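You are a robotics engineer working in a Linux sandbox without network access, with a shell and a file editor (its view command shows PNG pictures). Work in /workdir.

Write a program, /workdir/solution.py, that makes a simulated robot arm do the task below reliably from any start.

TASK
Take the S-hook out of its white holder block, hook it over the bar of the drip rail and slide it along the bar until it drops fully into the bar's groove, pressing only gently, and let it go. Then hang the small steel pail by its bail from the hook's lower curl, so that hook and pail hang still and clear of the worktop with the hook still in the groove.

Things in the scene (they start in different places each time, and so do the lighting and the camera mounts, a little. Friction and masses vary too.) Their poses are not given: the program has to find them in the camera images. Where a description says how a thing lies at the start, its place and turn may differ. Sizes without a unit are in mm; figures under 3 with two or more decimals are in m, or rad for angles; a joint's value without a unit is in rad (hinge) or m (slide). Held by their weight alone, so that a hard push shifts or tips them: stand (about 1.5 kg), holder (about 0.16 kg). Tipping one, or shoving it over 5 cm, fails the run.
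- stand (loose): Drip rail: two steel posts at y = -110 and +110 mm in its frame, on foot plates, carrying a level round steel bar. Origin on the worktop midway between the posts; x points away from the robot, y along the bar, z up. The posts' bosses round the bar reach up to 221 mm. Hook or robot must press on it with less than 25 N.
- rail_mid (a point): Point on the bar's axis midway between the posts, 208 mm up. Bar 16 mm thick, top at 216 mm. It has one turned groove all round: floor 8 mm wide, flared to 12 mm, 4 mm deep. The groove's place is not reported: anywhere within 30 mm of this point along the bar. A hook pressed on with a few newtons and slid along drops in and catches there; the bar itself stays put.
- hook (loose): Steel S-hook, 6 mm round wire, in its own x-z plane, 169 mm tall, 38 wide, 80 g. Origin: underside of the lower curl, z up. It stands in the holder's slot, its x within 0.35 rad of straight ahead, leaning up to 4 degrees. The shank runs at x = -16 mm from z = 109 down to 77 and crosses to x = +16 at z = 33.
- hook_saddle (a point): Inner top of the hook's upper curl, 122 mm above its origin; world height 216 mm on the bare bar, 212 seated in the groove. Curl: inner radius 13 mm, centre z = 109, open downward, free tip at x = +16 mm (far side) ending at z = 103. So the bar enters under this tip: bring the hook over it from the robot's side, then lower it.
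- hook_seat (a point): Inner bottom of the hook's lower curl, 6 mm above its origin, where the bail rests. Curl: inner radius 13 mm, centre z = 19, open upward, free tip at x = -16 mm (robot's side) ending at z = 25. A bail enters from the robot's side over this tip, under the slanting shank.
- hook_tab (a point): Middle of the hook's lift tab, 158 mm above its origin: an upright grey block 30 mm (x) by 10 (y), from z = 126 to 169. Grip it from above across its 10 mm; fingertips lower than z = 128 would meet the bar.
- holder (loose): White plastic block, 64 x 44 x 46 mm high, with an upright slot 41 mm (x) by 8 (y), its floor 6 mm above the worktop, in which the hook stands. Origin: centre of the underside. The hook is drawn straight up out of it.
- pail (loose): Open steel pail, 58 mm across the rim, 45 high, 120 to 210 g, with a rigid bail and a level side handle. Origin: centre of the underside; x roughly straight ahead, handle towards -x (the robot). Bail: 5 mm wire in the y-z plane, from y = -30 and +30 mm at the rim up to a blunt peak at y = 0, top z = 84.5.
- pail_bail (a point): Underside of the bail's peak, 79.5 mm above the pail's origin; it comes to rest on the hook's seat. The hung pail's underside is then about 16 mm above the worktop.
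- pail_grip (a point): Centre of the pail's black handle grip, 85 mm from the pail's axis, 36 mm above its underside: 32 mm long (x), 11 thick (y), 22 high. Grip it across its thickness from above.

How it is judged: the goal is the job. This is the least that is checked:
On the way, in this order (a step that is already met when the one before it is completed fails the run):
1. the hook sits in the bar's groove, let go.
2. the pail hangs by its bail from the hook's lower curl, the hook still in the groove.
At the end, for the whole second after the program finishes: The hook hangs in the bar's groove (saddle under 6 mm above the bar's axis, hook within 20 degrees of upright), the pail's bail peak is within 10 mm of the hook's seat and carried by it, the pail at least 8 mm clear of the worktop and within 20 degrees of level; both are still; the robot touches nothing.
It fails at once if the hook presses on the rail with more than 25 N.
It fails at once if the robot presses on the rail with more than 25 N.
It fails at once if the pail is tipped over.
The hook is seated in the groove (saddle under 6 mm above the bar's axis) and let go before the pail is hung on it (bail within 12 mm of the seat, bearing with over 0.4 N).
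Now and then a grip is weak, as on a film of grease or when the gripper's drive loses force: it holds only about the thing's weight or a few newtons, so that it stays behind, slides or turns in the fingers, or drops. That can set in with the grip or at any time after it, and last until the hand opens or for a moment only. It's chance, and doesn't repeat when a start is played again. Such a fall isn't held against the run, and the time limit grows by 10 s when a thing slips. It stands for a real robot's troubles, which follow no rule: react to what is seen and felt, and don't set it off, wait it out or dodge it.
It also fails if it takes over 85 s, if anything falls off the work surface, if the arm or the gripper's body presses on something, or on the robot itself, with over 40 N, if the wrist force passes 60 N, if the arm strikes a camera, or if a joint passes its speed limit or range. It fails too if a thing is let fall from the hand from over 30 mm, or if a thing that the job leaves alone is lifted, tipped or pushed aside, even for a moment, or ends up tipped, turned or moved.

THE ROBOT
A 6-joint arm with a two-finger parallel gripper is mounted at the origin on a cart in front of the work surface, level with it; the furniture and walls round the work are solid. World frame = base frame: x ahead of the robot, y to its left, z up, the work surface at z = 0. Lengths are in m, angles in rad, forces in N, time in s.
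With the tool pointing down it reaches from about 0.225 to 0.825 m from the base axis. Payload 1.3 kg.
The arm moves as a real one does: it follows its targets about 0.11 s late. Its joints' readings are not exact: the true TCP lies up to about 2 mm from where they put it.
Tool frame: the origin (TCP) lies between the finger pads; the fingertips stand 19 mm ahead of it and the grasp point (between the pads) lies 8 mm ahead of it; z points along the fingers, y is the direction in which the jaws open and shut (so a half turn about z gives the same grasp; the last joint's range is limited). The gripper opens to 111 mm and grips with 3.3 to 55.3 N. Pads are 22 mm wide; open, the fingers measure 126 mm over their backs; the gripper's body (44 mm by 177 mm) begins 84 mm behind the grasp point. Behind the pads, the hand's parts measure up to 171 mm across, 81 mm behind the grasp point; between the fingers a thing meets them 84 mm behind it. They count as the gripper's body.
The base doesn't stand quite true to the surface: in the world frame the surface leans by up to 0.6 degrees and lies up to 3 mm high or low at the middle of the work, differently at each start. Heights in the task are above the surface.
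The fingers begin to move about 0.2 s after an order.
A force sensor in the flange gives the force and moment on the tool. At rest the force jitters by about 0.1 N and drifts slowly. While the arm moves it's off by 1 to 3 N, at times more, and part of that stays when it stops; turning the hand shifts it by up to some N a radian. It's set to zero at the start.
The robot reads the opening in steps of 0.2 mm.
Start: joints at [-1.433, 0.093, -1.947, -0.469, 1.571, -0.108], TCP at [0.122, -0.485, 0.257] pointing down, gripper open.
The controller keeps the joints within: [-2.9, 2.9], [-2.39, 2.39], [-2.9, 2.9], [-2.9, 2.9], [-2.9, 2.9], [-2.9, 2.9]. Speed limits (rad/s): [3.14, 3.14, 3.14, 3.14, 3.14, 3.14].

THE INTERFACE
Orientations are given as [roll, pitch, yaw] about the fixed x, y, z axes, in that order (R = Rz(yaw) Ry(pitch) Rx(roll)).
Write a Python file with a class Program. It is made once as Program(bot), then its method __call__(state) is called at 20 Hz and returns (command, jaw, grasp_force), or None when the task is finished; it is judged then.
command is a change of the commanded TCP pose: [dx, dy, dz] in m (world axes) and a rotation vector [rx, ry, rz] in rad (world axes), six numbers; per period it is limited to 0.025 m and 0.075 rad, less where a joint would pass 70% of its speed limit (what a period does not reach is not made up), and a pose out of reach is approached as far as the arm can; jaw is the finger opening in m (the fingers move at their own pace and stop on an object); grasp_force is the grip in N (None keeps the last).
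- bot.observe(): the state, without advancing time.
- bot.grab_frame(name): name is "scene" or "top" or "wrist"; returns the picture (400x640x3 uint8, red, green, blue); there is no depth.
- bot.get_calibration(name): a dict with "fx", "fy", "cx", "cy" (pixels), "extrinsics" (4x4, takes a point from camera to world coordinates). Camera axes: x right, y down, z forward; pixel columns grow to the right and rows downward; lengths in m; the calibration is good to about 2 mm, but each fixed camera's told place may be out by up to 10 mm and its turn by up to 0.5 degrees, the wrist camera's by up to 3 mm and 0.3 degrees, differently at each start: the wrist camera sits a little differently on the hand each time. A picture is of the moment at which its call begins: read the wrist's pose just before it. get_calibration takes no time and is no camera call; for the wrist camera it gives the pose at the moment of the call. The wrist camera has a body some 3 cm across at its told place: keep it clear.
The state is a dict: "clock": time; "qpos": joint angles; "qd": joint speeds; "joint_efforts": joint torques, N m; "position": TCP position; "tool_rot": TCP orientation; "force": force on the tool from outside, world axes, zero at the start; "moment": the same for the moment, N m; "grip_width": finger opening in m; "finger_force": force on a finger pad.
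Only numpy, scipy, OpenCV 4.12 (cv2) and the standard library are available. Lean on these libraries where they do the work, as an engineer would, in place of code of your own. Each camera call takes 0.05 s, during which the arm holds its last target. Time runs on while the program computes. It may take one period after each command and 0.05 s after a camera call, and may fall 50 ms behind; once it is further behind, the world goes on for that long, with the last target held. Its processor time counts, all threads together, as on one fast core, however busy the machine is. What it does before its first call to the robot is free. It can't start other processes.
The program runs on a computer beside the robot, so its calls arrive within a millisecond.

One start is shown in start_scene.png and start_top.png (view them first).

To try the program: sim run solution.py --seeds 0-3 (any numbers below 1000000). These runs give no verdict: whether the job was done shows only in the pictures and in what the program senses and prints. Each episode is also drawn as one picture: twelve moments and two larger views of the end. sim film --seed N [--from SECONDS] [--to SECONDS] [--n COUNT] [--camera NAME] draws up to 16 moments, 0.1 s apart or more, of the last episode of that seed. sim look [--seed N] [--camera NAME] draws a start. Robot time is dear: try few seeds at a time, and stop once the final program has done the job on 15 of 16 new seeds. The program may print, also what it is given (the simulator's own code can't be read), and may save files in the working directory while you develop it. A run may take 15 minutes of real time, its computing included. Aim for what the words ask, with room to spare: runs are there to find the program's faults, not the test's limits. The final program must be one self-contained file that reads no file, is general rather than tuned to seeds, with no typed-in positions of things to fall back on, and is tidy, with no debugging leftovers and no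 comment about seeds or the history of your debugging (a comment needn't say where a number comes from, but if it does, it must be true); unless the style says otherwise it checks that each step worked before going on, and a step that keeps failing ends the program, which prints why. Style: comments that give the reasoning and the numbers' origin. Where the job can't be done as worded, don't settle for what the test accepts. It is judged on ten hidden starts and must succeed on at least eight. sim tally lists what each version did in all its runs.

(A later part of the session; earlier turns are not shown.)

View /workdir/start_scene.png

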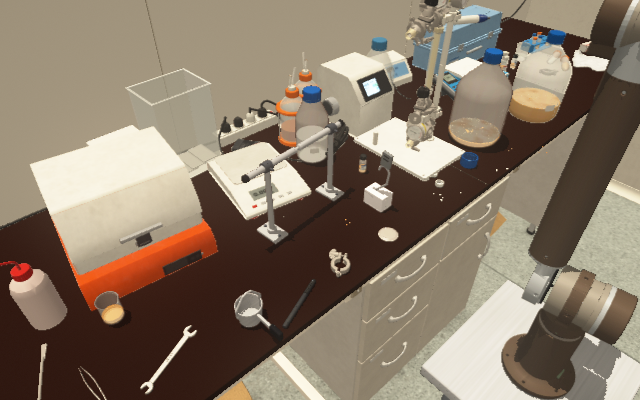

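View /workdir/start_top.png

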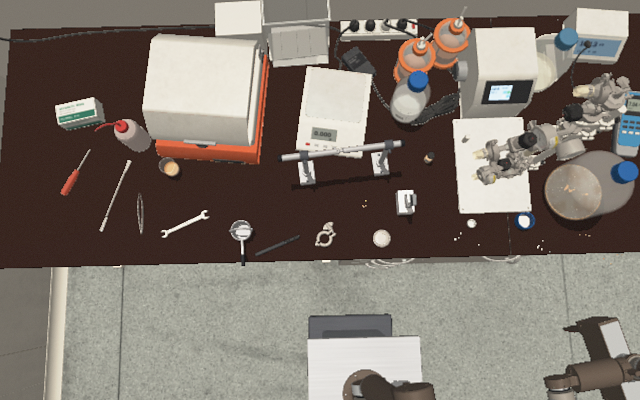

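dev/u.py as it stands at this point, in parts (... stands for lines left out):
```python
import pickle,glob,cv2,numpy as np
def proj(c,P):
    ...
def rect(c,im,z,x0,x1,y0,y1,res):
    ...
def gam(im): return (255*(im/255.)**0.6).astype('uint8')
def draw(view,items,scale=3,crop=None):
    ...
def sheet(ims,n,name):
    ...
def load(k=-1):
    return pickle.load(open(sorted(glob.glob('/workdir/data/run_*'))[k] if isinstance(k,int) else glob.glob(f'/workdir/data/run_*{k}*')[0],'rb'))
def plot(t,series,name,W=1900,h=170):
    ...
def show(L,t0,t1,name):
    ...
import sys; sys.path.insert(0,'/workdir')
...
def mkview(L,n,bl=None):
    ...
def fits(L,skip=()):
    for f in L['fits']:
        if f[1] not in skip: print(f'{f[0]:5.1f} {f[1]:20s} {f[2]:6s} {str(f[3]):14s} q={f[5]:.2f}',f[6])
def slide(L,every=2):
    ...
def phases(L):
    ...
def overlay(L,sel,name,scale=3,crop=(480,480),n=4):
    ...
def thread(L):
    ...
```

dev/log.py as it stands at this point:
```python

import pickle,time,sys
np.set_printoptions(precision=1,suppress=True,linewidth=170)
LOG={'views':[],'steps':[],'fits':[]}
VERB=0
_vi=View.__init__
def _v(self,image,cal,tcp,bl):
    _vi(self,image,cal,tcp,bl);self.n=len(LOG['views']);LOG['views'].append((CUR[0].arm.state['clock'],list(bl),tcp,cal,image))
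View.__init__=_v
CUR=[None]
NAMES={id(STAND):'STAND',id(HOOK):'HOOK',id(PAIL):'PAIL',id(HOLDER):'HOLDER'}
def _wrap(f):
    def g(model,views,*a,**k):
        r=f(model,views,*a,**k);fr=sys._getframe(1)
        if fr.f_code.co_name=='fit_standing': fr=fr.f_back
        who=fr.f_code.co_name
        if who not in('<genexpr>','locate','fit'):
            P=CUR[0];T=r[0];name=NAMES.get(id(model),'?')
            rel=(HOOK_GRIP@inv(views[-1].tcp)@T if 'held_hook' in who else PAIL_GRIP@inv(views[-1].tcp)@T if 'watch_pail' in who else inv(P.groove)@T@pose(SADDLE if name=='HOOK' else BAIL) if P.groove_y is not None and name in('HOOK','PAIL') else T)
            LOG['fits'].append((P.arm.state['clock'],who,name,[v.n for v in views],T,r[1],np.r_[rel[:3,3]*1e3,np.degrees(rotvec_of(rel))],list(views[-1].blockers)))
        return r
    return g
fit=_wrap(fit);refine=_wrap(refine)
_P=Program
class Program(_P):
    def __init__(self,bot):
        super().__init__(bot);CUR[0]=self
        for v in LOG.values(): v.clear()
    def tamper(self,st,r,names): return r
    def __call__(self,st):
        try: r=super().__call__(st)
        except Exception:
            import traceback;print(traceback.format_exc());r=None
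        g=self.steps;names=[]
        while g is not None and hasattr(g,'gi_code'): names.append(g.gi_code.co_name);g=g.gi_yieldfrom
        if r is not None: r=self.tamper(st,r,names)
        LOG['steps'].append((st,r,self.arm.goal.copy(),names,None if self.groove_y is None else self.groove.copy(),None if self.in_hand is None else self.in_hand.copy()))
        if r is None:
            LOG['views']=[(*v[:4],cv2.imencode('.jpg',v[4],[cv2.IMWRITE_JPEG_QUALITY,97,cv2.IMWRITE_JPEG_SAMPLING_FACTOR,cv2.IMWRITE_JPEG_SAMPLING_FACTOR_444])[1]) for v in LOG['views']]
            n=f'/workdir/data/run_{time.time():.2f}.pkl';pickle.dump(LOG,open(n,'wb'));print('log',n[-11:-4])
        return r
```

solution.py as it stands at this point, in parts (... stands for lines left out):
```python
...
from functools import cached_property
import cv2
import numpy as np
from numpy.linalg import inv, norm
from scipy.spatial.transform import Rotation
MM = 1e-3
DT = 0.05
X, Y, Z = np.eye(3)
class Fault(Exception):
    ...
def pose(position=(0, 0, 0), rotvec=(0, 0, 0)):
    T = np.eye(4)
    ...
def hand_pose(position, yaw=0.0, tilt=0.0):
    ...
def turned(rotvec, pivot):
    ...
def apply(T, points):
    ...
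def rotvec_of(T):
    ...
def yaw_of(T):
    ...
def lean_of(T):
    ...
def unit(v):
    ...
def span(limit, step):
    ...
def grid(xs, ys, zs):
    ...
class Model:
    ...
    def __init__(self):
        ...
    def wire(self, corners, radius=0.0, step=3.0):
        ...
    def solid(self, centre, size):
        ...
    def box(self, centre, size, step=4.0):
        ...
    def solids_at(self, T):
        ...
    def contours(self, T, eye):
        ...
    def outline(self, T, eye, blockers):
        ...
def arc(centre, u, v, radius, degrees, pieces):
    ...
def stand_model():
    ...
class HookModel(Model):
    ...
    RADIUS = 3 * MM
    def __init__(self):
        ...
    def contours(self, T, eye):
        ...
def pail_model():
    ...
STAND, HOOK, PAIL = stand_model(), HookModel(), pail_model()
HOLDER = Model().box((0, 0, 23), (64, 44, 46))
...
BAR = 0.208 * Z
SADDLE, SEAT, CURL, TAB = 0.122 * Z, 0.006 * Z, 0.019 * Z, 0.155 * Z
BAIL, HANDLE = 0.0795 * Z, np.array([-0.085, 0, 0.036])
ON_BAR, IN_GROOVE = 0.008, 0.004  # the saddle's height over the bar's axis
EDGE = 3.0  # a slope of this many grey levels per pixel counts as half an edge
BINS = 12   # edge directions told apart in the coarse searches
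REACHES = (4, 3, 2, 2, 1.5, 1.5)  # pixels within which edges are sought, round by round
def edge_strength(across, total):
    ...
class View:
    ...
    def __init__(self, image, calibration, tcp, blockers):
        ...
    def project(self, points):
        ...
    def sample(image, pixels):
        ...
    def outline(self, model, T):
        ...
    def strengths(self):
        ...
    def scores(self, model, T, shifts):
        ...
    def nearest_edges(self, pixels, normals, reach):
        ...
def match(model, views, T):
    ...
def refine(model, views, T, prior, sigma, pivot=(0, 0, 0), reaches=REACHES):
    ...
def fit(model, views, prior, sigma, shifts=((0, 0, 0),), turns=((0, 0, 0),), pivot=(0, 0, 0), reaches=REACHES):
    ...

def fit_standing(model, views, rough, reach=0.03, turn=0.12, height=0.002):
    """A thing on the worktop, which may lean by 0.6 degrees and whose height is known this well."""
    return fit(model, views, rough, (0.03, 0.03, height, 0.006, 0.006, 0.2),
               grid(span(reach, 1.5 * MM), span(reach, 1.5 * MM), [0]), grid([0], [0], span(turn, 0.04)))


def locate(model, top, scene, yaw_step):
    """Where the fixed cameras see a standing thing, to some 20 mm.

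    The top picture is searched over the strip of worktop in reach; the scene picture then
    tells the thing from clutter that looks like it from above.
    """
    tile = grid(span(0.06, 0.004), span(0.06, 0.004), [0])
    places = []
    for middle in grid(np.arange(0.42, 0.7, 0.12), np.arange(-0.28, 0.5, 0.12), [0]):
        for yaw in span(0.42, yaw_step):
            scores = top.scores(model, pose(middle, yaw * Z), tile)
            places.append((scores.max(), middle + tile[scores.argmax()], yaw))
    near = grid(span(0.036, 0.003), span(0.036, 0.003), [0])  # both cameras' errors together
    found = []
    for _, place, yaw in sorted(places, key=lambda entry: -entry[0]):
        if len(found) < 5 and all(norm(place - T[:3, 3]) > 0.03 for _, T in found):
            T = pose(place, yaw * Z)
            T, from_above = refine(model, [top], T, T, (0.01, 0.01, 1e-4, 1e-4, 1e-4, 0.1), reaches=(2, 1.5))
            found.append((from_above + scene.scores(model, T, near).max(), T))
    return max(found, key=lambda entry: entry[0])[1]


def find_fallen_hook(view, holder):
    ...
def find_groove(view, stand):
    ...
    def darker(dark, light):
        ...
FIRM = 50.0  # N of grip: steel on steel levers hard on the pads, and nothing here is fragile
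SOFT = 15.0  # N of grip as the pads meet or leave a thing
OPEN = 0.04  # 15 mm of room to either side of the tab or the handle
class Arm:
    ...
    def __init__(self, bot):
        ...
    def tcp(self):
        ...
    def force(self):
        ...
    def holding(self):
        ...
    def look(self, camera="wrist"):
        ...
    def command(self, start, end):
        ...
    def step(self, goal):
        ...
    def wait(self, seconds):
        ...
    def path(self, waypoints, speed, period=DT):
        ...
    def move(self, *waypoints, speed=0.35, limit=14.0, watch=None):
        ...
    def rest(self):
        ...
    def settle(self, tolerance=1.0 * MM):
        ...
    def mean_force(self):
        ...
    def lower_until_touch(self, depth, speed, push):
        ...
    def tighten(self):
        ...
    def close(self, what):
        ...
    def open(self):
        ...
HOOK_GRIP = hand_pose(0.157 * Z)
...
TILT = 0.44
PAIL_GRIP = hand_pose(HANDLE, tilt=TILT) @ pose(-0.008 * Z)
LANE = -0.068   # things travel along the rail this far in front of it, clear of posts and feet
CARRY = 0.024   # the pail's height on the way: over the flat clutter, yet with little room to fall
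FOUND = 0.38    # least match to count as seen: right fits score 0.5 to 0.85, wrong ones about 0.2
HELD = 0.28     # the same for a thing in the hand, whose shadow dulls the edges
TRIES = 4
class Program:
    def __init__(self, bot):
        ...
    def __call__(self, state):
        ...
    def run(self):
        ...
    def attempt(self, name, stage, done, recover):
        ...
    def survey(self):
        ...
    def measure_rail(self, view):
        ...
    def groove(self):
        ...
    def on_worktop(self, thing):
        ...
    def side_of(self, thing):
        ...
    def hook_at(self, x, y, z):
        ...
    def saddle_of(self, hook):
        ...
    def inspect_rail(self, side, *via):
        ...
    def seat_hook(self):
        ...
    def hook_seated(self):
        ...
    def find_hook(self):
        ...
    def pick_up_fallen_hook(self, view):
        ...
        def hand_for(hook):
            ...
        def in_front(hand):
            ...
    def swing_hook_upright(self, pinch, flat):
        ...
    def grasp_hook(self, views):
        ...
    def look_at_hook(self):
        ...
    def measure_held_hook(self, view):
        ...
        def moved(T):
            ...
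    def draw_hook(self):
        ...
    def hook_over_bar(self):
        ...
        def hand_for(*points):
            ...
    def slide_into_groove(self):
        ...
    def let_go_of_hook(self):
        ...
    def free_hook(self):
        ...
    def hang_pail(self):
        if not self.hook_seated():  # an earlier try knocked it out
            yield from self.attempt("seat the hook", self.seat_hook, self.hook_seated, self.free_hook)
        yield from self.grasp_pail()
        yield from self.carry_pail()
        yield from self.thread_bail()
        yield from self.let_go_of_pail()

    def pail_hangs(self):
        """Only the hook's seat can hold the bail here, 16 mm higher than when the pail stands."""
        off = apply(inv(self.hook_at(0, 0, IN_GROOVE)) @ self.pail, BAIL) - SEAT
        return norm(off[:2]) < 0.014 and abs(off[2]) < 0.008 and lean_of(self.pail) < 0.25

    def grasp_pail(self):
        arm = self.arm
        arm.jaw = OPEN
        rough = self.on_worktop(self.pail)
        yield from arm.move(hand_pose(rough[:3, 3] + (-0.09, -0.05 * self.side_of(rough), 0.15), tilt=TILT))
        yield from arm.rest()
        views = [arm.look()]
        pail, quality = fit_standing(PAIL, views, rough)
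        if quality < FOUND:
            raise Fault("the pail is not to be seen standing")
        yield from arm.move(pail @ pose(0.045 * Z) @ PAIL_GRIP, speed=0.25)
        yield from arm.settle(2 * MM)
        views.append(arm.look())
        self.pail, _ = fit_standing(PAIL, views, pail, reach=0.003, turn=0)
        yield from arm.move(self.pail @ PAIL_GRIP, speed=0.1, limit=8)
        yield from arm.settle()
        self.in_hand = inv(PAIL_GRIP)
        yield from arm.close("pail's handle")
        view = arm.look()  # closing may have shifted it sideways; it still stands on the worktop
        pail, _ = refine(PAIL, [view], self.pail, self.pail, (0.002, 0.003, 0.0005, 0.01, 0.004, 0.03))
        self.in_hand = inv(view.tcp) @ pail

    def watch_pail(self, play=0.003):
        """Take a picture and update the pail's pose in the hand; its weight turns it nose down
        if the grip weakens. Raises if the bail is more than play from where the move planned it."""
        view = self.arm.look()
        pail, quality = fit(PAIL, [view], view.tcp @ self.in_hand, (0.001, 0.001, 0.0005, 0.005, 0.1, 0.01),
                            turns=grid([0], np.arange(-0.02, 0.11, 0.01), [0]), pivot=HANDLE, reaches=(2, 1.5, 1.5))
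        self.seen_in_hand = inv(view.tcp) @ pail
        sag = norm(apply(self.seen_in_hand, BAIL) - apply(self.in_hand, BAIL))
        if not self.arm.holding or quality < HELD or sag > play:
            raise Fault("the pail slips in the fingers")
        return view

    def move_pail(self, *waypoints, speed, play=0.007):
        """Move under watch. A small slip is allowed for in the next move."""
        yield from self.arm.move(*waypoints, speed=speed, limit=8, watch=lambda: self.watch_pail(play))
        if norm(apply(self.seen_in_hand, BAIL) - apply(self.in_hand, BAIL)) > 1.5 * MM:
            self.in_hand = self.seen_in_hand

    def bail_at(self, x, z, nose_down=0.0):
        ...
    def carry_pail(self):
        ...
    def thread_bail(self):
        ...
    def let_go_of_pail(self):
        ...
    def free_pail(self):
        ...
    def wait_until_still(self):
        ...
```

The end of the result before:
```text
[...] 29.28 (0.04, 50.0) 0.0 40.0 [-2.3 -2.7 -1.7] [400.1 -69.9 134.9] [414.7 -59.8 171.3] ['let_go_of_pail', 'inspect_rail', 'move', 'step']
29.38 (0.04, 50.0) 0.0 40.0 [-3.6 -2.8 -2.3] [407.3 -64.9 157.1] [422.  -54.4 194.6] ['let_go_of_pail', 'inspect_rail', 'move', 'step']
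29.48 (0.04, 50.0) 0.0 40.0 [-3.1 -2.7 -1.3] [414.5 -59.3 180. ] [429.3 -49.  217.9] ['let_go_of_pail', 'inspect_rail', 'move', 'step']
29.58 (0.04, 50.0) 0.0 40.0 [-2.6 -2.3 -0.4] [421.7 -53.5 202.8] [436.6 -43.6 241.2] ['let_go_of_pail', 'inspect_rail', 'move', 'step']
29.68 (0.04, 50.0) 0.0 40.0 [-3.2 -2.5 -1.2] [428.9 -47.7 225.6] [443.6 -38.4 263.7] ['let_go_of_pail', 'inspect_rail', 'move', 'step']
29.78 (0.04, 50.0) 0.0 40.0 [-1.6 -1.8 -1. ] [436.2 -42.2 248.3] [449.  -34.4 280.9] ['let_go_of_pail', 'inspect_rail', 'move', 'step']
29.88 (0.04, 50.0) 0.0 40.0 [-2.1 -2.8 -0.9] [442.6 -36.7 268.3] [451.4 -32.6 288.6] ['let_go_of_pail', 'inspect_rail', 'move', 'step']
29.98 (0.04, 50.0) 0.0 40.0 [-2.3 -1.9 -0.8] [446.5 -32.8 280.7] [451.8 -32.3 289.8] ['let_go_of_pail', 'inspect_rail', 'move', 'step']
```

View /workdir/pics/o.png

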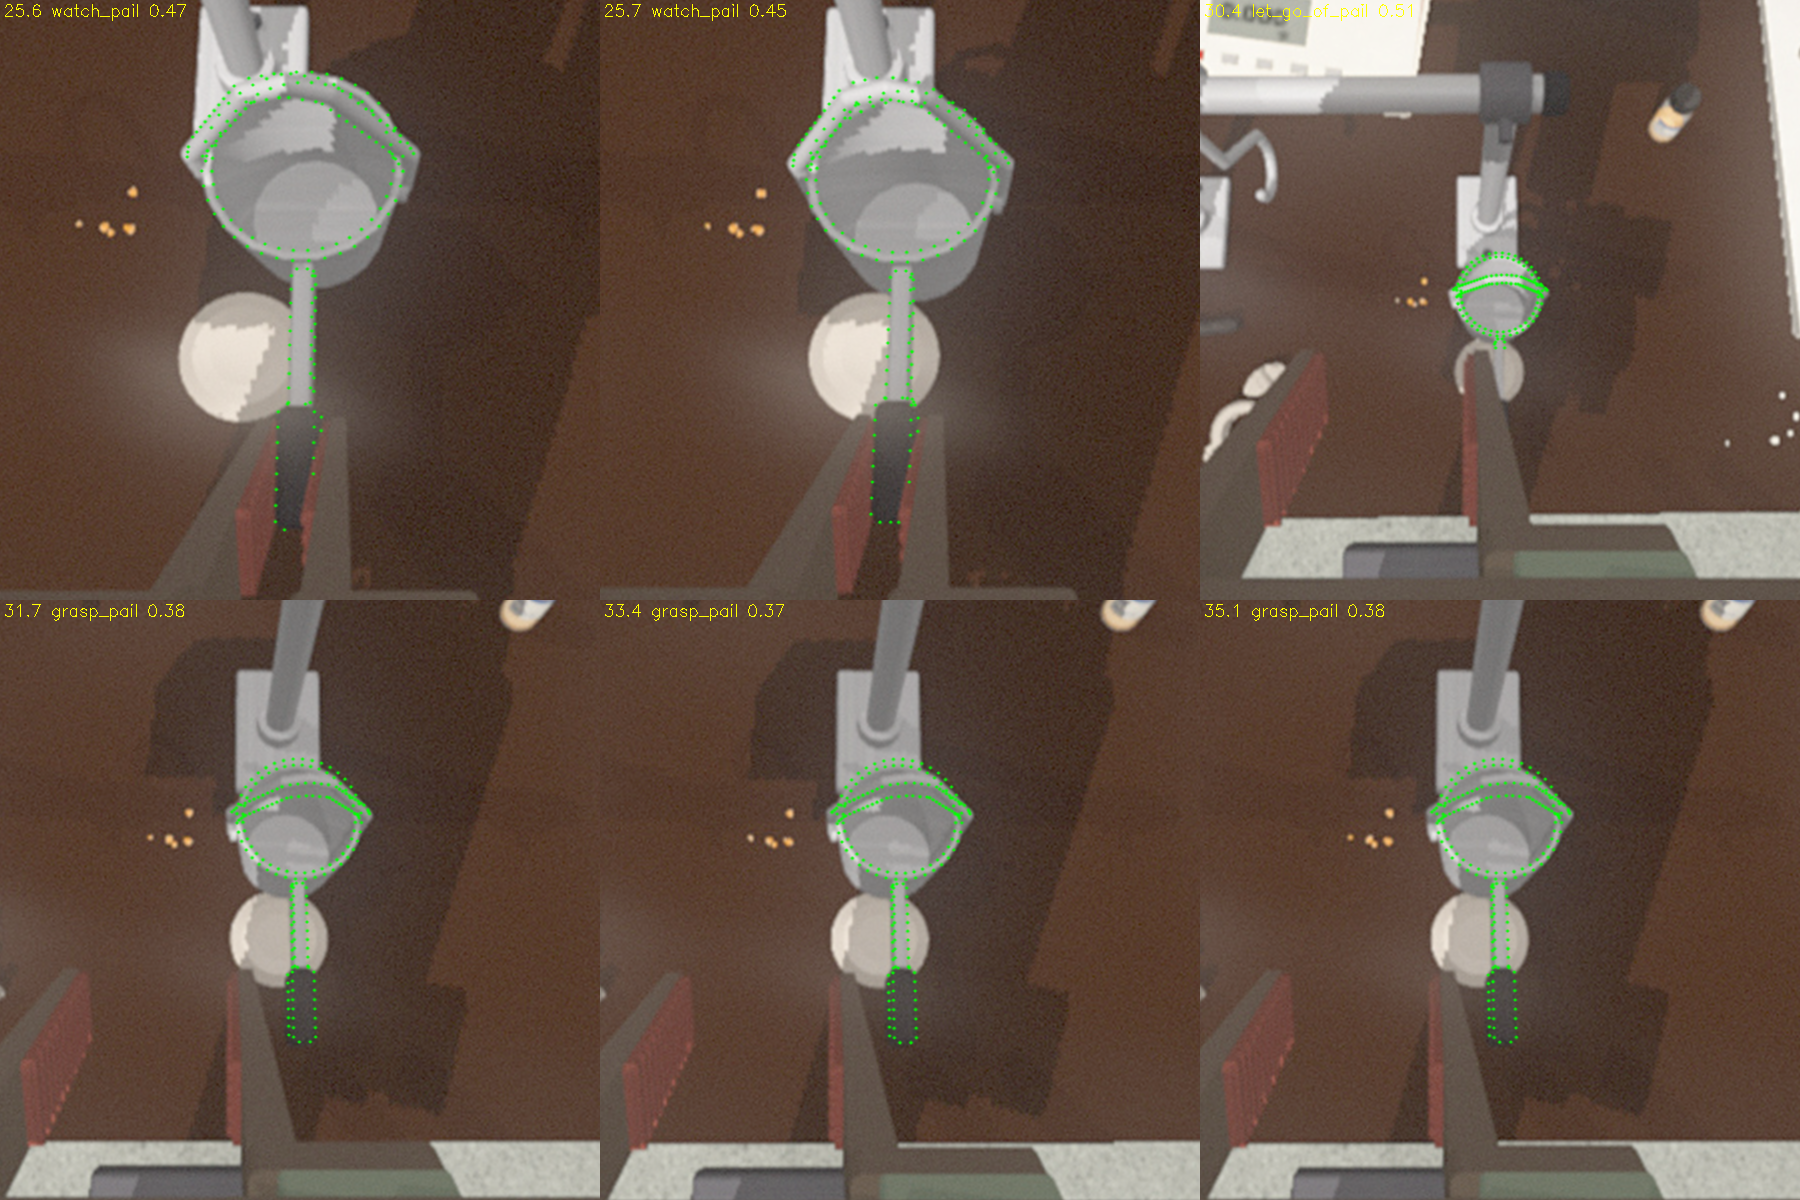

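```bash
cd /workdir; python3 - <<'E'
s=open('solution.py').read()
def rep(a,b):
    global s
    assert s.count(a)==1,a
    s=s.replace(a,b)
rep('''def locate(model''','''def fit_pail(views, rough, reach=0.03, turn=0.12):
    """Level unless a lean fits clearly better: set down after a slip, it may stand on something flat."""
    level, quality = fit_standing(PAIL, views, rough, reach, turn)
    askew, askew_quality = fit(PAIL, views, level, (0.01, 0.01, 0.004, 0.15, 0.15, 0.1),
                               grid(span(0.006, 1.5 * MM), span(0.006, 1.5 * MM), [0, 0.003, 0.006]),
                               grid(span(0.15, 0.05), span(0.15, 0.05), [0]), BAIL / 2)
    return (askew, askew_quality) if askew_quality > quality + 0.07 else (level, quality)


def locate(model''')
rep("pail, quality = fit_standing(PAIL, views, rough)\n","pail, quality = fit_pail(views, rough)\n")
rep("self.pail, _ = fit_standing(PAIL, views, pail, reach=0.003, turn=0)","self.pail, _ = fit_pail(views, self.on_worktop(pail), reach=0.006, turn=0)")
open('solution.py','w').write(s)
E
cd dev; python3 - <<'E'
from u import *
import solution as S,time
o=[]
for p in sorted(glob.glob('/workdir/data/run_*'))[-22:]:
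  L=pickle.load(open(p,'rb'))
  F=[f for f in L['fits'] if f[1]=='grasp_pail']
  for i,f in enumerate(F):
    if i and len(F[i-1][3])==2: continue
    V=[mkview(L,n) for n in f[3]];t=time.time()
    a=S.fit_standing(S.PAIL,V,f[4],.006,0)
    b=S.fit(S.PAIL, V, a[0], (0.01, 0.01, 0.004, 0.15, 0.15, 0.1),S.grid(S.span(0.006, 1.5e-3), S.span(0.006, 1.5e-3), [0, 0.003, 0.006]),S.grid(S.span(0.15, 0.05), S.span(0.15, 0.05), [0]), S.BAIL / 2)
    d=S.inv(a[0])@b[0]
    print(p[-11:-4],round(f[0],1),len(V),'%.2f %.2f'%(a[1],b[1]),'*' if b[1]>a[1]+.07 else ' ',d[:3,3]*1e3,np.degrees(S.rotvec_of(d)),'%.2f'%(time.time()-t))
E
```

```text
0174.24 20.6 1 0.67 0.67   [-0.3 -0.2  0.4] [-0.1  0.2  0. ] 0.17
0174.24 21.6 2 0.63 0.63   [ 0.   0.3 -0.1] [ 0.4 -0.   0. ] 0.13
0174.24 29.1 1 0.64 0.64   [-0.5 -0.8  1. ] [-0.5  0.2  0.2] 0.07
0174.24 30.2 2 0.63 0.62   [-0.   0.3 -0. ] [0.4 0.1 0. ] 0.14
0204.04 19.3 1 0.69 0.69   [-0.7  0.1  0.4] [ 0.2  0.7 -0. ] 0.08
0204.04 20.2 2 0.64 0.64   [ 0.   0.6 -0. ] [ 0.7 -0.   0. ] 0.15
0263.47 19.9 1 0.64 0.65   [-0.5 -0.9  0.9] [-0.8  0.3  0.1] 0.07
0263.47 21.0 2 0.62 0.62   [-0.2  0.1  0.1] [0.2 0.2 0. ] 0.13
0342.81 19.2 1 0.63 0.63   [ 0.4 -0.2 -0.3] [-0.2 -0.5  0.1] 0.06
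0342.81 20.2 2 0.60 0.60   [0.2 0.6 0. ] [ 0.8 -0.3  0. ] 0.12
0342.81 34.5 1 0.62 0.62   [-0.7 -0.4  0.3] [-0.6  0.8 -0.1] 0.06
0342.81 36.7 2 0.61 0.61   [-0.1  0.3 -0. ] [0.4 0.1 0. ] 0.12
0635.14 20.4 1 0.66 0.67   [-0.2  0.4  0.1] [ 0.6  0.1 -0.1] 0.06
0635.14 21.2 2 0.63 0.63   [-0.   0.6  0. ] [0.9 0.  0. ] 0.11
0889.82 28.8 1 0.67 0.68   [-0.8  0.   0.5] [ 0.   0.9 -0. ] 0.06
0889.82 29.9 2 0.63 0.63   [-0.1  0.1  0.1] [0.1 0.1 0. ] 0.12
1113.57 21.6 1 0.64 0.65   [-0.7  0.4  0.1] [0.7 0.8 0.1] 0.07
1113.57 22.6 2 0.62 0.63   [-0.3  0.3  0.1] [0.5 0.3 0. ] 0.12
1239.83 19.4 1 0.69 0.70   [-0.6  0.1  0.3] [ 0.1  0.7 -0. ] 0.07
1239.83 20.4 2 0.64 0.64   [ 0.   0.6 -0. ] [ 0.8 -0.   0. ] 0.12
1455.47 20.1 1 0.64 0.65   [-0.5 -1.   1. ] [-0.9  0.3  0.1] 0.08
1455.47 21.2 2 0.62 0.62   [-0.2  0.1  0.1] [0.2 0.2 0. ] 0.15
1455.47 31.4 1 0.70 0.69   [-0.2 -0.6  0.5] [-0.6  0.1 -0. ] 0.08
1455.47 32.4 2 0.65 0.65   [-0.2  0.1  0. ] [0.2 0.2 0. ] 0.14
1455.47 40.9 1 0.68 0.68   [-0.2 -0.6  0.4] [-0.6  0.   0. ] 0.08
1455.47 41.9 2 0.65 0.65   [-0.2  0.   0. ] [0.  0.2 0. ] 0.15
2222.05 46.5 1 0.63 0.63   [-0.6 -0.4  0.4] [-0.3  0.5  0.1] 0.12
2222.05 47.4 2 0.62 0.62   [-0.2  0.2  0.1] [ 0.2  0.2 -0. ] 0.23
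2410.92 42.3 1 0.63 0.63   [-0.3 -0.3  0.5] [-0.2  0.1 -0. ] 0.07
2410.92 43.2 2 0.64 0.64   [-0.   0.1  0. ] [0.2 0.  0. ] 0.14
2421.55 44.1 1 0.69 0.69   [-0.7 -0.   0.4] [-0.   0.7 -0. ] 0.07
2421.55 45.1 2 0.64 0.64   [ 0.   0.7 -0. ] [ 0.9 -0.   0.1] 0.12
3175.23 19.5 1 0.55 0.55   [ 0.4  0.3 -0.2] [ 0.5 -0.4  0. ] 0.06
3175.23 20.7 2 0.53 0.53   [0.3 0.5 0.1] [ 0.8 -0.4  0. ] 0.12
3175.23 30.9 1 0.40 0.48 * [-6.4  2.8  2.5] [ 2.6  6.9 -0.8] 0.07
3175.23 31.8 2 0.37 0.45 * [-6.6  1.8 -0.8] [2.3 7.5 0.5] 0.12
3175.23 41.1 1 0.65 0.63   [-1.1 -0.2  0.6] [-0.3  1.3 -0.2] 0.07
3175.23 42.2 2 0.63 0.63   [-0.   0.3  0. ] [ 0.4 -0.   0. ] 0.12
3278.88 19.6 1 0.54 0.55   [ 0.6 -0.5 -0.6] [-0.6 -0.5  0.1] 0.06
3278.88 20.8 2 0.53 0.53   [0.3 0.6 0.1] [ 0.9 -0.4 -0. ] 0.12
3278.88 31.7 1 0.38 0.46 * [-9.9 -1.   2.2] [-2.4 11.1 -0.6] 0.07
3278.88 33.4 1 0.38 0.46 * [-9.7 -0.6  2.5] [-1.8 10.8 -0.8] 0.07
3278.88 35.1 1 0.37 0.46 * [-9.   2.2  3.7] [ 1.5  9.6 -1. ] 0.06
```

```bash
cd /workdir; sed -i 's/askew_quality > quality + 0.07/askew_quality > quality + 0.04/' solution.py; . dev/t.sh; C="('carry_pail',lambda s:(inv(s.stand)@s.arm.tcp)[1,3]>-0.15,0,3.3,9)"; sed -i "s/if fr.f_code.co_name=='fit_standing': fr=fr.f_back/while fr.f_code.co_name in('fit_standing',): fr=fr.f_back/" dev/log.py; t weaknew 106 "$C"; cd dev;  python3 - <<'E'
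from u import *
import solution as S
L=load(-1);phases(L)
for i,f in enumerate(L['fits']):
    if f[0]>27 and (f[1]!='watch_pail' or i%6==0): print(f'{f[0]:5.1f} {f[1]:20s} {f[2]:6s} {str(f[3]):14s} q={f[5]:.2f}',f[6])
overlay(L,lambda f:31<f[0]<36.0 and f[2]=='PAIL','/workdir/pics/o.png',2,(600,600),3)
E
```

View /workdir/pics/o.png

```text
[weaknew] seed 106: ran (58.74 s, 1.74 s of it while the program computed)
[weaknew]   peaks (forces smoothed over 0.04 s; joint_speed as a share of its limit): {'wrist_N': 3.93, 'joint_speed': 0.53}
[weaknew]   printed:
[weaknew]     At 8.3 s, trying to seat the hook: no firm grip on the hook's tab (10 mm, 2 N).
[weaknew]     tamper at 31.5667
[weaknew]     At 31.7 s, trying to hang the pail: the pail slips in the fingers.
[weaknew]     Done: the hook hangs in the groove and carries the pail.
[weaknew]     log 3540.59
[weaknew] seed 106 drawn, picture: /workdir/pics/film_68_106.png
0.0 survey | 3.9 find_hook | 5.0 grasp_hook | 8.3 free_hook | 10.7 find_hook | 11.8 grasp_hook | 15.0 draw_hook | 16.6 hook_over_bar | 20.4 slide_into_groove | 22.9 let_go_of_hook | 25.0 grasp_pail | 29.5 carry_pail | 31.7 free_pail | 36.5 grasp_pail | 41.2 carry_pail | 43.7 thread_bail | 51.2 let_go_of_pail | 54.3 wait_until_still | 57.3 
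 27.4 fit_pail             PAIL   [11, 12]       q=0.53 [ -59.5 -242.1 -129.5    0.1   -0.1   21.4]
 27.4 fit_pail             PAIL   [11, 12]       q=0.53 [ -59.6 -242.5 -129.4    0.7   -0.5   21.5]
 29.5 grasp_pail           PAIL   [13]           q=0.52 [ -59.1 -242.6 -129.4    0.1   -0.1   21.6]
 30.0 watch_pail           PAIL   [18]           q=0.52 [-0.1 -0.1 -0.1  0.  -0.2  0.3]
 30.6 watch_pail           PAIL   [24]           q=0.51 [ 0.  -0.1 -0.1  0.1 -0.2  0.3]
 31.2 watch_pail           PAIL   [30]           q=0.52 [ 0.  -0.1  0.1  0.  -0.3  0.3]
 36.5 measure_rail         STAND  [37]           q=0.75 [584.3  42.1   2.4   0.3  -0.3  -0.8]
 36.5 inspect_rail         HOOK   [37]           q=0.80 [ 0.  -1.   3.9 -0.7 -1.1  0.9]
 36.5 let_go_of_pail       PAIL   [36, 37]       q=0.49 [ -65.5 -147.9 -124.2    1.7    7.3   -1.6]
 38.0 fit_pail             PAIL   [38]           q=0.38 [ -68.7 -147.7 -128.4   -0.     0.1   -0.4]
 38.0 fit_pail             PAIL   [38]           q=0.46 [ -64.  -145.2 -125.4   -2.6   10.3   -1. ]
 39.1 fit_pail             PAIL   [38, 39]       q=0.34 [ -70.7 -146.8 -127.8   -0.     0.    -1.5]
 39.1 fit_pail             PAIL   [38, 39]       q=0.44 [ -64.4 -147.9 -125.8    1.6    9.4   -1.5]
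 41.2 grasp_pail           PAIL   [40]           q=0.52 [ -64.1 -148.2 -125.7    1.6    9.4   -1.4]
 41.7 watch_pail           PAIL   [45]           q=0.52 [ 0.1 -0.3  0.2  0.1 -0.2  0. ]
 42.3 watch_pail           PAIL   [51]           q=0.51 [ 0.  -0.2 -0.6  0.1  0.4  0.1]
 42.9 watch_pail           PAIL   [57]           q=0.56 [ 0.  -0.1 -0.6  0.1  0.5  0.2]
 43.5 watch_pail           PAIL   [63]           q=0.57 [ 0.1 -0.2 -0.7  0.1  0.5  0.1]
 44.1 watch_pail           PAIL   [69]           q=0.58 [ 0.  -0.2 -0.4  0.1  0.2  0.1]
 44.8 measure_rail         STAND  [74]           q=0.59 [584.4  40.3   2.4   0.3  -0.3  -1. ]
 45.4 watch_pail           PAIL   [80]           q=0.55 [-0.1 -0.2 -0.4  0.1  0.2  0.1]
 47.0 measure_rail         STAND  [85]           q=0.68 [584.5  40.5   2.8   0.4  -0.3  -0.8]
 47.0 thread_bail          HOOK   [85]           q=0.86 [-0.  -1.   3.9 -0.9 -1.   0.7]
 47.5 watch_pail           PAIL   [90]           q=0.56 [ 0.1 -0.3  0.2  0.1 -0.3  0. ]
 48.1 watch_pail           PAIL   [96]           q=0.56 [ 0.2 -0.4  0.3  0.1 -0.3 -0. ]
 48.7 watch_pail           PAIL   [102]          q=0.50 [-0.1 -0.2 -0.7  0.1  0.4  0.1]
 49.3 watch_pail           PAIL   [108]          q=0.57 [ 0.1 -0.2 -0.5  0.1  0.3  0.1]
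 54.3 measure_rail         STAND  [115]          q=0.76 [584.3  42.2   2.7   0.4  -0.3  -0.8]
 54.3 inspect_rail         HOOK   [115]          q=0.70 [-0.1 -1.   3.9 -0.5 -0.8  0.9]
 54.3 let_go_of_pail       PAIL   [114, 115]     q=0.56 [   0.8   -3.1 -109.8    0.3   -0.9    1.5]
```

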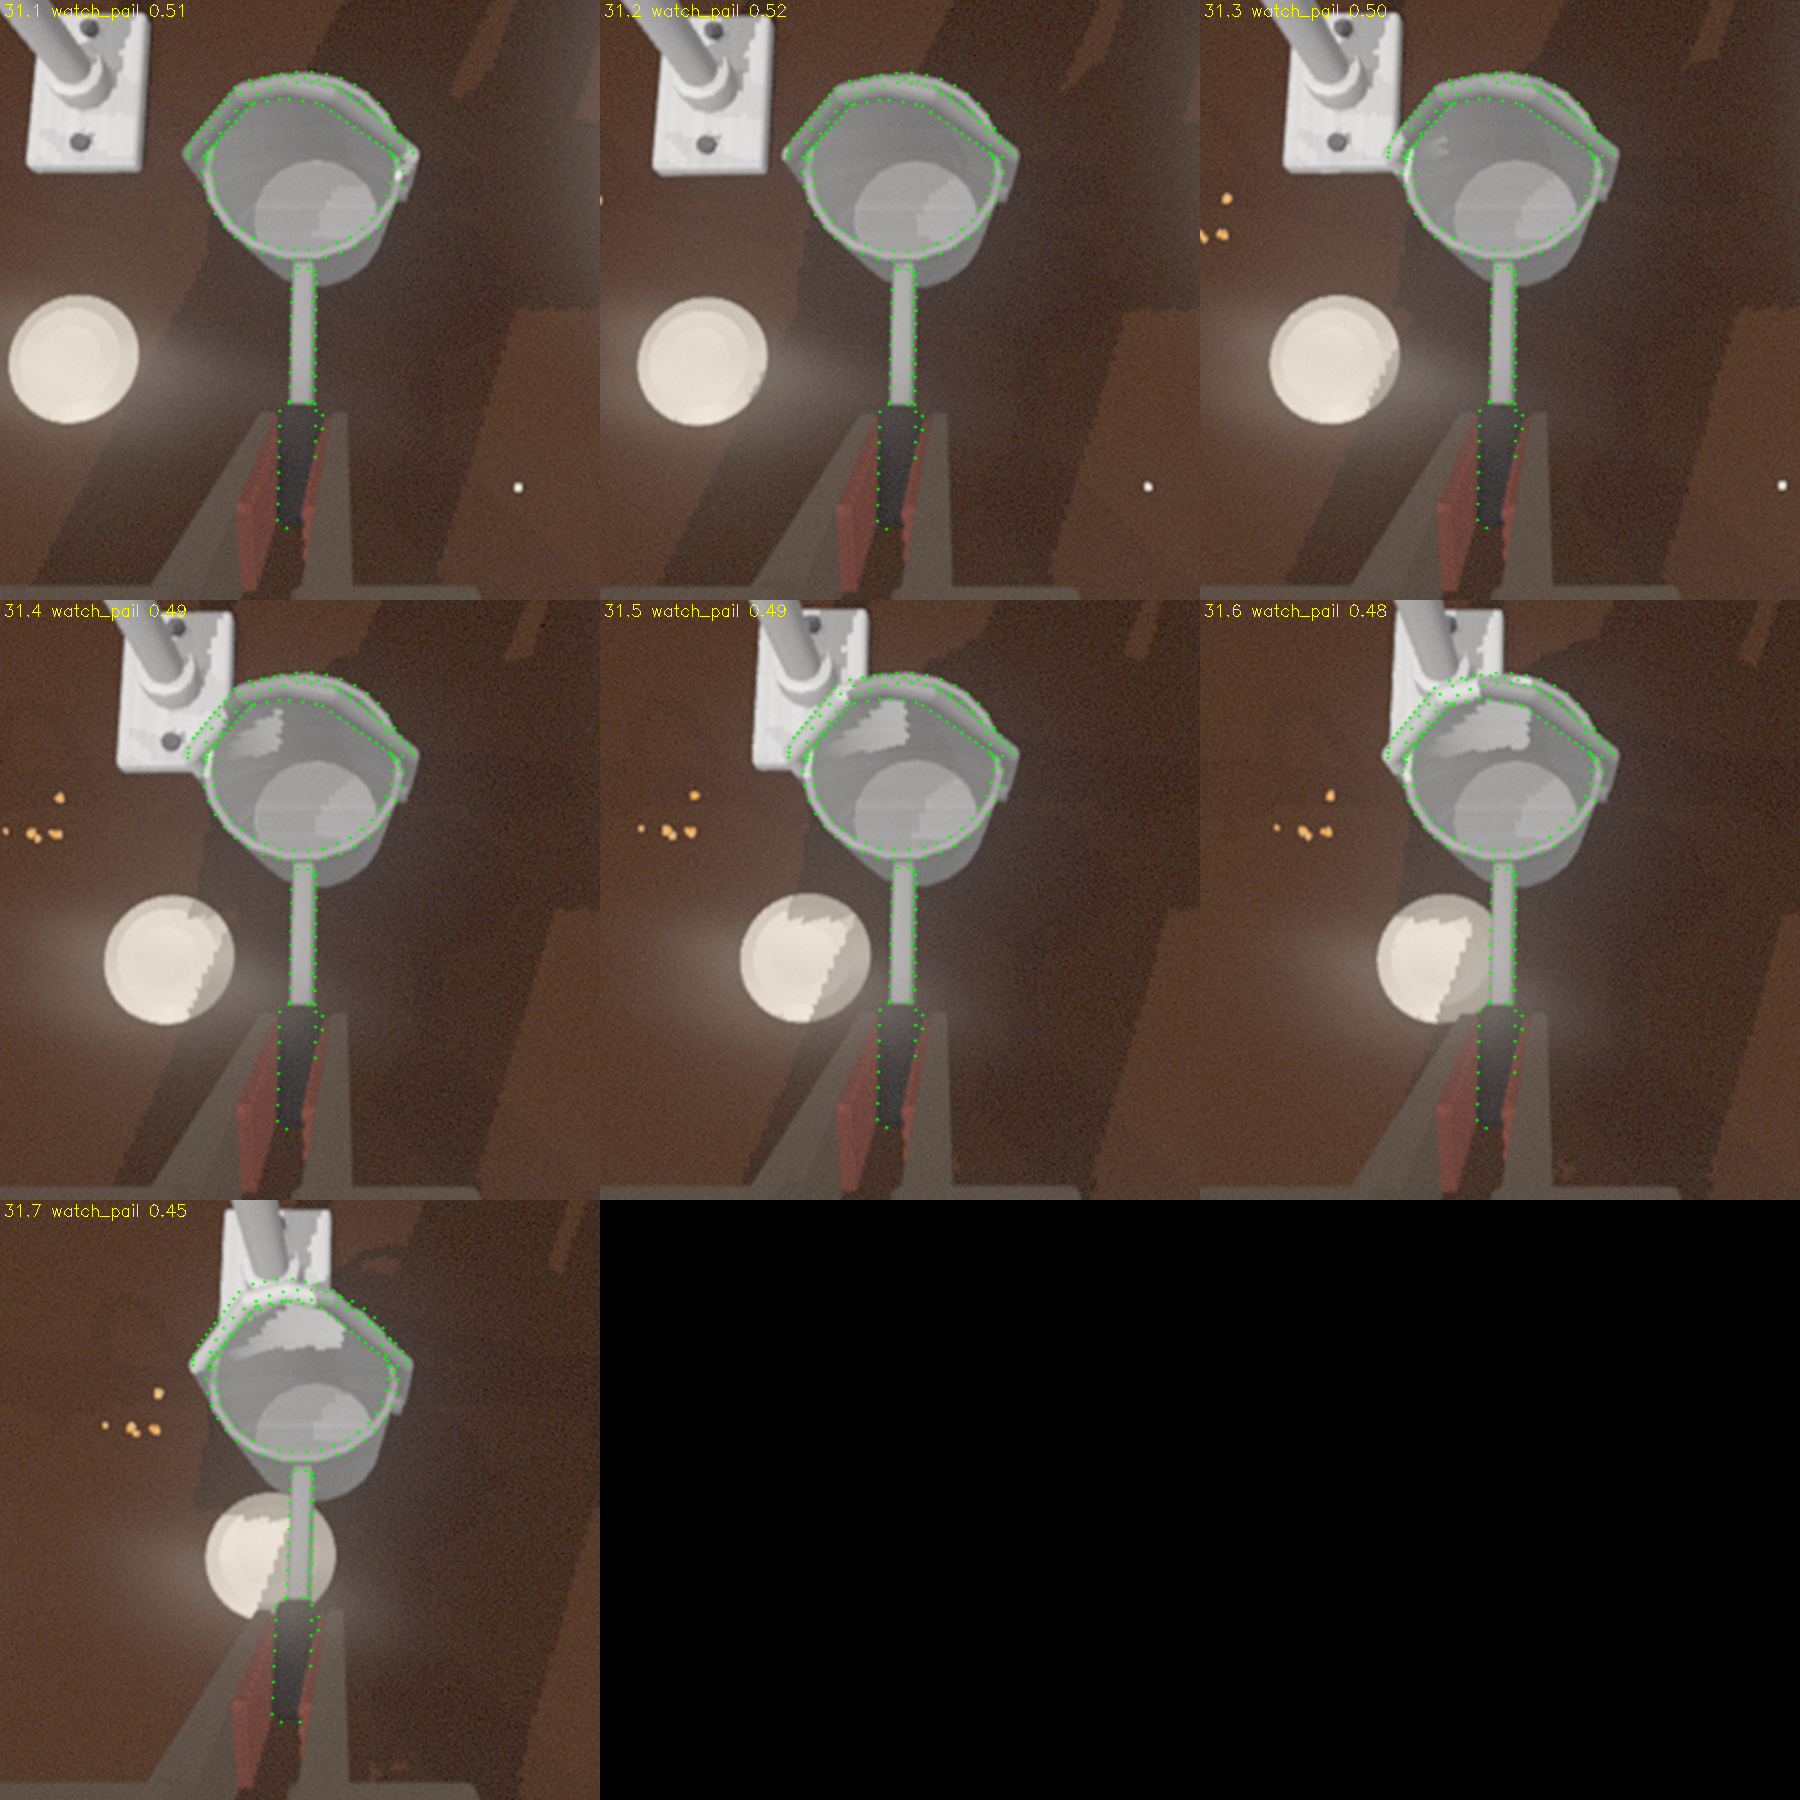

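```bash
cd /workdir; python3 -m pyflakes solution.py; md5sum solution.py; sim run solution.py --seeds 200-203 > r1.txt & sim run solution.py --seeds 204-207 > r2.txt; wait; cat r1.txt r2.txt | sed 's/(forces smoothed.*limit)//'
```

```text
4cebf37bb33dff82cff7b744c08916c7  solution.py
seed 200: ran (40.73 s, 1.38 s of it while the program computed)
  peaks : {'wrist_N': 6.32, 'joint_speed': 0.46}
  printed:
    Done: the hook hangs in the groove and carries the pail.
seed 201: ran (41.81 s, 1.41 s of it while the program computed)
  peaks : {'wrist_N': 3.68, 'joint_speed': 0.47}
  printed:
    Done: the hook hangs in the groove and carries the pail.
seed 202: ran (39.8 s, 0.95 s of it while the program computed)
  peaks : {'wrist_N': 3.86, 'joint_speed': 0.5}
  printed:
    Done: the hook hangs in the groove and carries the pail.
seed 203: ran (53.23 s, 1.28 s of it while the program computed)
  peaks : {'wrist_N': 7.71, 'joint_speed': 0.46}
  printed:
    At 24.6 s, trying to hang the pail: the pail slips in the fingers.
    Done: the hook hangs in the groove and carries the pail.
seed 200 drawn, picture: /workdir/pics/film_76_200.png
seed 201 drawn, picture: /workdir/pics/film_76_201.png
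seed 202 drawn, picture: /workdir/pics/film_76_202.png
seed 203 drawn, picture: /workdir/pics/film_76_203.png
4 run
seed 204: ran (50.0 s, 1.35 s of it while the program computed)
  peaks : {'wrist_N': 7.37, 'joint_speed': 0.46}
  printed:
    At 23.0 s, trying to hang the pail: no firm grip on the pail's handle (11 mm, 12 N).
    Done: the hook hangs in the groove and carries the pail.
seed 205: ran (40.5 s, 1.25 s of it while the program computed)
  peaks : {'wrist_N': 6.74, 'joint_speed': 0.46}
  printed:
    Done: the hook hangs in the groove and carries the pail.
seed 206: ran (41.26 s, 1.31 s of it while the program computed)
  peaks : {'wrist_N': 4.35, 'joint_speed': 0.46}
  printed:
    Done: the hook hangs in the groove and carries the pail.
seed 207: ran (40.23 s, 1.12 s of it while the program computed)
  peaks : {'wrist_N': 6.31, 'joint_speed': 0.48}
  printed:
    Done: the hook hangs in the groove and carries the pail.
seed 204 drawn, picture: /workdir/pics/film_75_204.png
seed 205 drawn, picture: /workdir/pics/film_75_205.png
seed 206 drawn, picture: /workdir/pics/film_75_206.png
seed 207 drawn, picture: /workdir/pics/film_75_207.png
4 run
```

```bash
cd /workdir; sim run solution.py --seeds 208-211 > r3.txt & sim run solution.py --seeds 212-215 > r4.txt; wait; cat r3.txt r4.txt | sed 's/(forces smoothed.*limit)//'
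```

```text
seed 208: ran (39.91 s, 1.46 s of it while the program computed)
  peaks : {'wrist_N': 4.92, 'joint_speed': 0.45}
  printed:
    Done: the hook hangs in the groove and carries the pail.
seed 209: ran (40.41 s, 0.96 s of it while the program computed)
  peaks : {'wrist_N': 6.77, 'joint_speed': 0.45}
  printed:
    Done: the hook hangs in the groove and carries the pail.
seed 210: ran (47.12 s, 1.17 s of it while the program computed)
  peaks : {'wrist_N': 7.18, 'joint_speed': 0.46}
  printed:
    At 8.7 s, trying to seat the hook: no firm grip on the hook's tab (10 mm, 6 N).
    Done: the hook hangs in the groove and carries the pail.
seed 211: ran (52.15 s, 1.5 s of it while the program computed)
  peaks : {'wrist_N': 5.06, 'joint_speed': 0.46}
  printed:
    At 26.1 s, trying to hang the pail: the pail slips in the fingers.
    Done: the hook hangs in the groove and carries the pail.
seed 208 drawn, picture: /workdir/pics/film_84_208.png
seed 209 drawn, picture: /workdir/pics/film_84_209.png
seed 210 drawn, picture: /workdir/pics/film_84_210.png
seed 211 drawn, picture: /workdir/pics/film_84_211.png
4 run
seed 212: ran (56.41 s, 1.11 s of it while the program computed)
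  peaks : {'wrist_N': 4.65, 'joint_speed': 0.47}
  printed:
    At 7.9 s, trying to seat the hook: no firm grip on the hook's tab (10 mm, 13 N).
    At 30.2 s, trying to hang the pail: no firm grip on the pail's handle (11 mm, 5 N).
    Done: the hook hangs in the groove and carries the pail.
seed 213: ran (39.98 s, 1.18 s of it while the program computed)
  peaks : {'wrist_N': 5.86, 'joint_speed': 0.47}
  printed:
    Done: the hook hangs in the groove and carries the pail.
seed 214: ran (41.86 s, 0.96 s of it while the program computed)
  peaks : {'wrist_N': 3.84, 'joint_speed': 0.45}
  printed:
    Done: the hook hangs in the groove and carries the pail.
seed 215: ran (41.14 s, 1.19 s of it while the program computed)
  peaks : {'wrist_N': 4.31, 'joint_speed': 0.47}
  printed:
    Done: the hook hangs in the groove and carries the pail.
seed 212 drawn, picture: /workdir/pics/film_80_212.png
seed 213 drawn, picture: /workdir/pics/film_80_213.png
seed 214 drawn, picture: /workdir/pics/film_80_214.png
seed 215 drawn, picture: /workdir/pics/film_80_215.png
4 run
```

```bash
cd /workdir; python3 - <<'E'
import cv2,glob,numpy as np
o=[]
for s in range(200,216):
    im=cv2.imread(glob.glob(f'pics/film_*_{s}.png')[0])
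    a=cv2.resize(im[675:1000,0:600],None,fx=.8,fy=.8,interpolation=cv2.INTER_AREA)
    a=(255*(a/255.)**.7).astype('uint8');cv2.putText(a,str(s),(400,250),0,.7,(0,255,255),2);o.append(a)
cv2.imwrite('pics/ends.png',np.vstack([np.hstack(o[i:i+4]) for i in range(0,16,4)]))
E
sim film --seed 212 --from 52 --to 58 --n 4 --camera scene; sim tally; md5sum solution.py
```

View /workdir/pics/ends.png

```text
picture: /workdir/pics/part_3_212.png
versions 1-16: 48 runs
version 17, dev/tam_drop.py: 3 runs, on seeds 9-11; peak wrist force 3 N, highest fall 106 mm, largest shift of a thing to be left alone 6 mm
version 18, dev/tam_drop.py: 1 runs, on seeds 11; peak wrist force 11 N, highest fall 104 mm, largest shift of a thing to be left alone 4 mm
version 19, dev/tam_slotdrop.py: 1 runs, on seeds 10; peak wrist force 3 N, highest fall 13 mm, largest shift of a thing to be left alone 7 mm
version 20, dev/tam_slotdrop.py: 1 runs, on seeds 10; peak wrist force 4 N, highest fall 9 mm, largest shift of a thing to be left alone 7 mm
version 21, dev/tam_drop.py: 1 runs, on seeds 11; peak wrist force 5 N, highest fall 95 mm, largest shift of a thing to be left alone 4 mm
version 22, dev/tam_slotdrop.py: 1 runs, on seeds 10; peak wrist force 6 N, highest fall 6 mm, largest shift of a thing to be left alone 7 mm
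version 23, dev/tam_drop.py: 1 runs, on seeds 12; peak wrist force 8 N, highest fall 80 mm, largest shift of a thing to be left alone 5 mm
version 24, solution.py: 8 runs, on seeds 100-107; peak wrist force 7 N, highest fall 0 mm, largest shift of a thing to be left alone 6 mm
version 25, dev/tam_weakold.py: 1 runs, on seeds 106; peak wrist force 5 N, highest fall 0 mm, largest shift of a thing to be left alone 5 mm
version 26, dev/tam_weaknew.py: 1 runs, on seeds 106; peak wrist force 5 N, highest fall 0 mm, largest shift of a thing to be left alone 5 mm
version 27, dev/tam_weaknew.py: 1 runs, on seeds 106; peak wrist force 4 N, highest fall 0 mm, largest shift of a thing to be left alone 6 mm
version 28, solution.py as it stands: 16 runs, on seeds 200-215; peak wrist force 8 N, highest fall 0 mm, largest shift of a thing to be left alone 7 mm
4cebf37bb33dff82cff7b744c08916c7  solution.py
```

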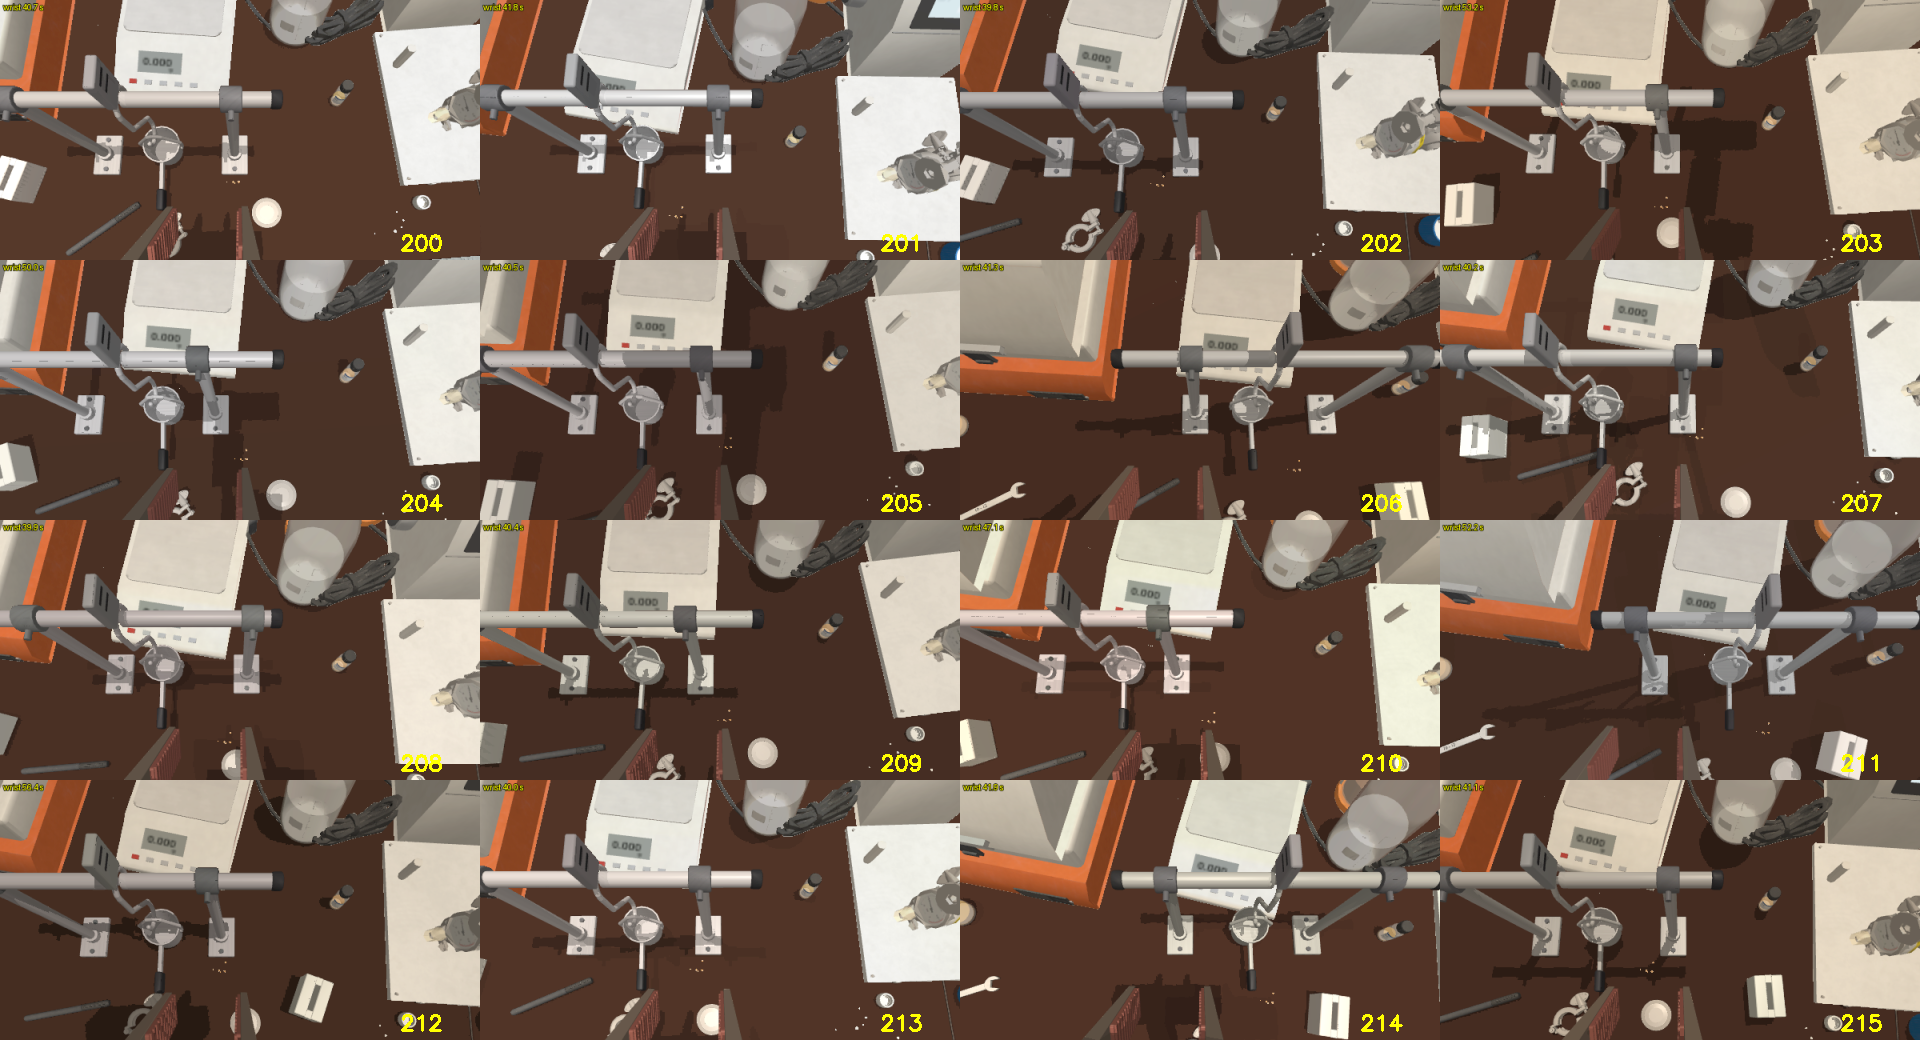

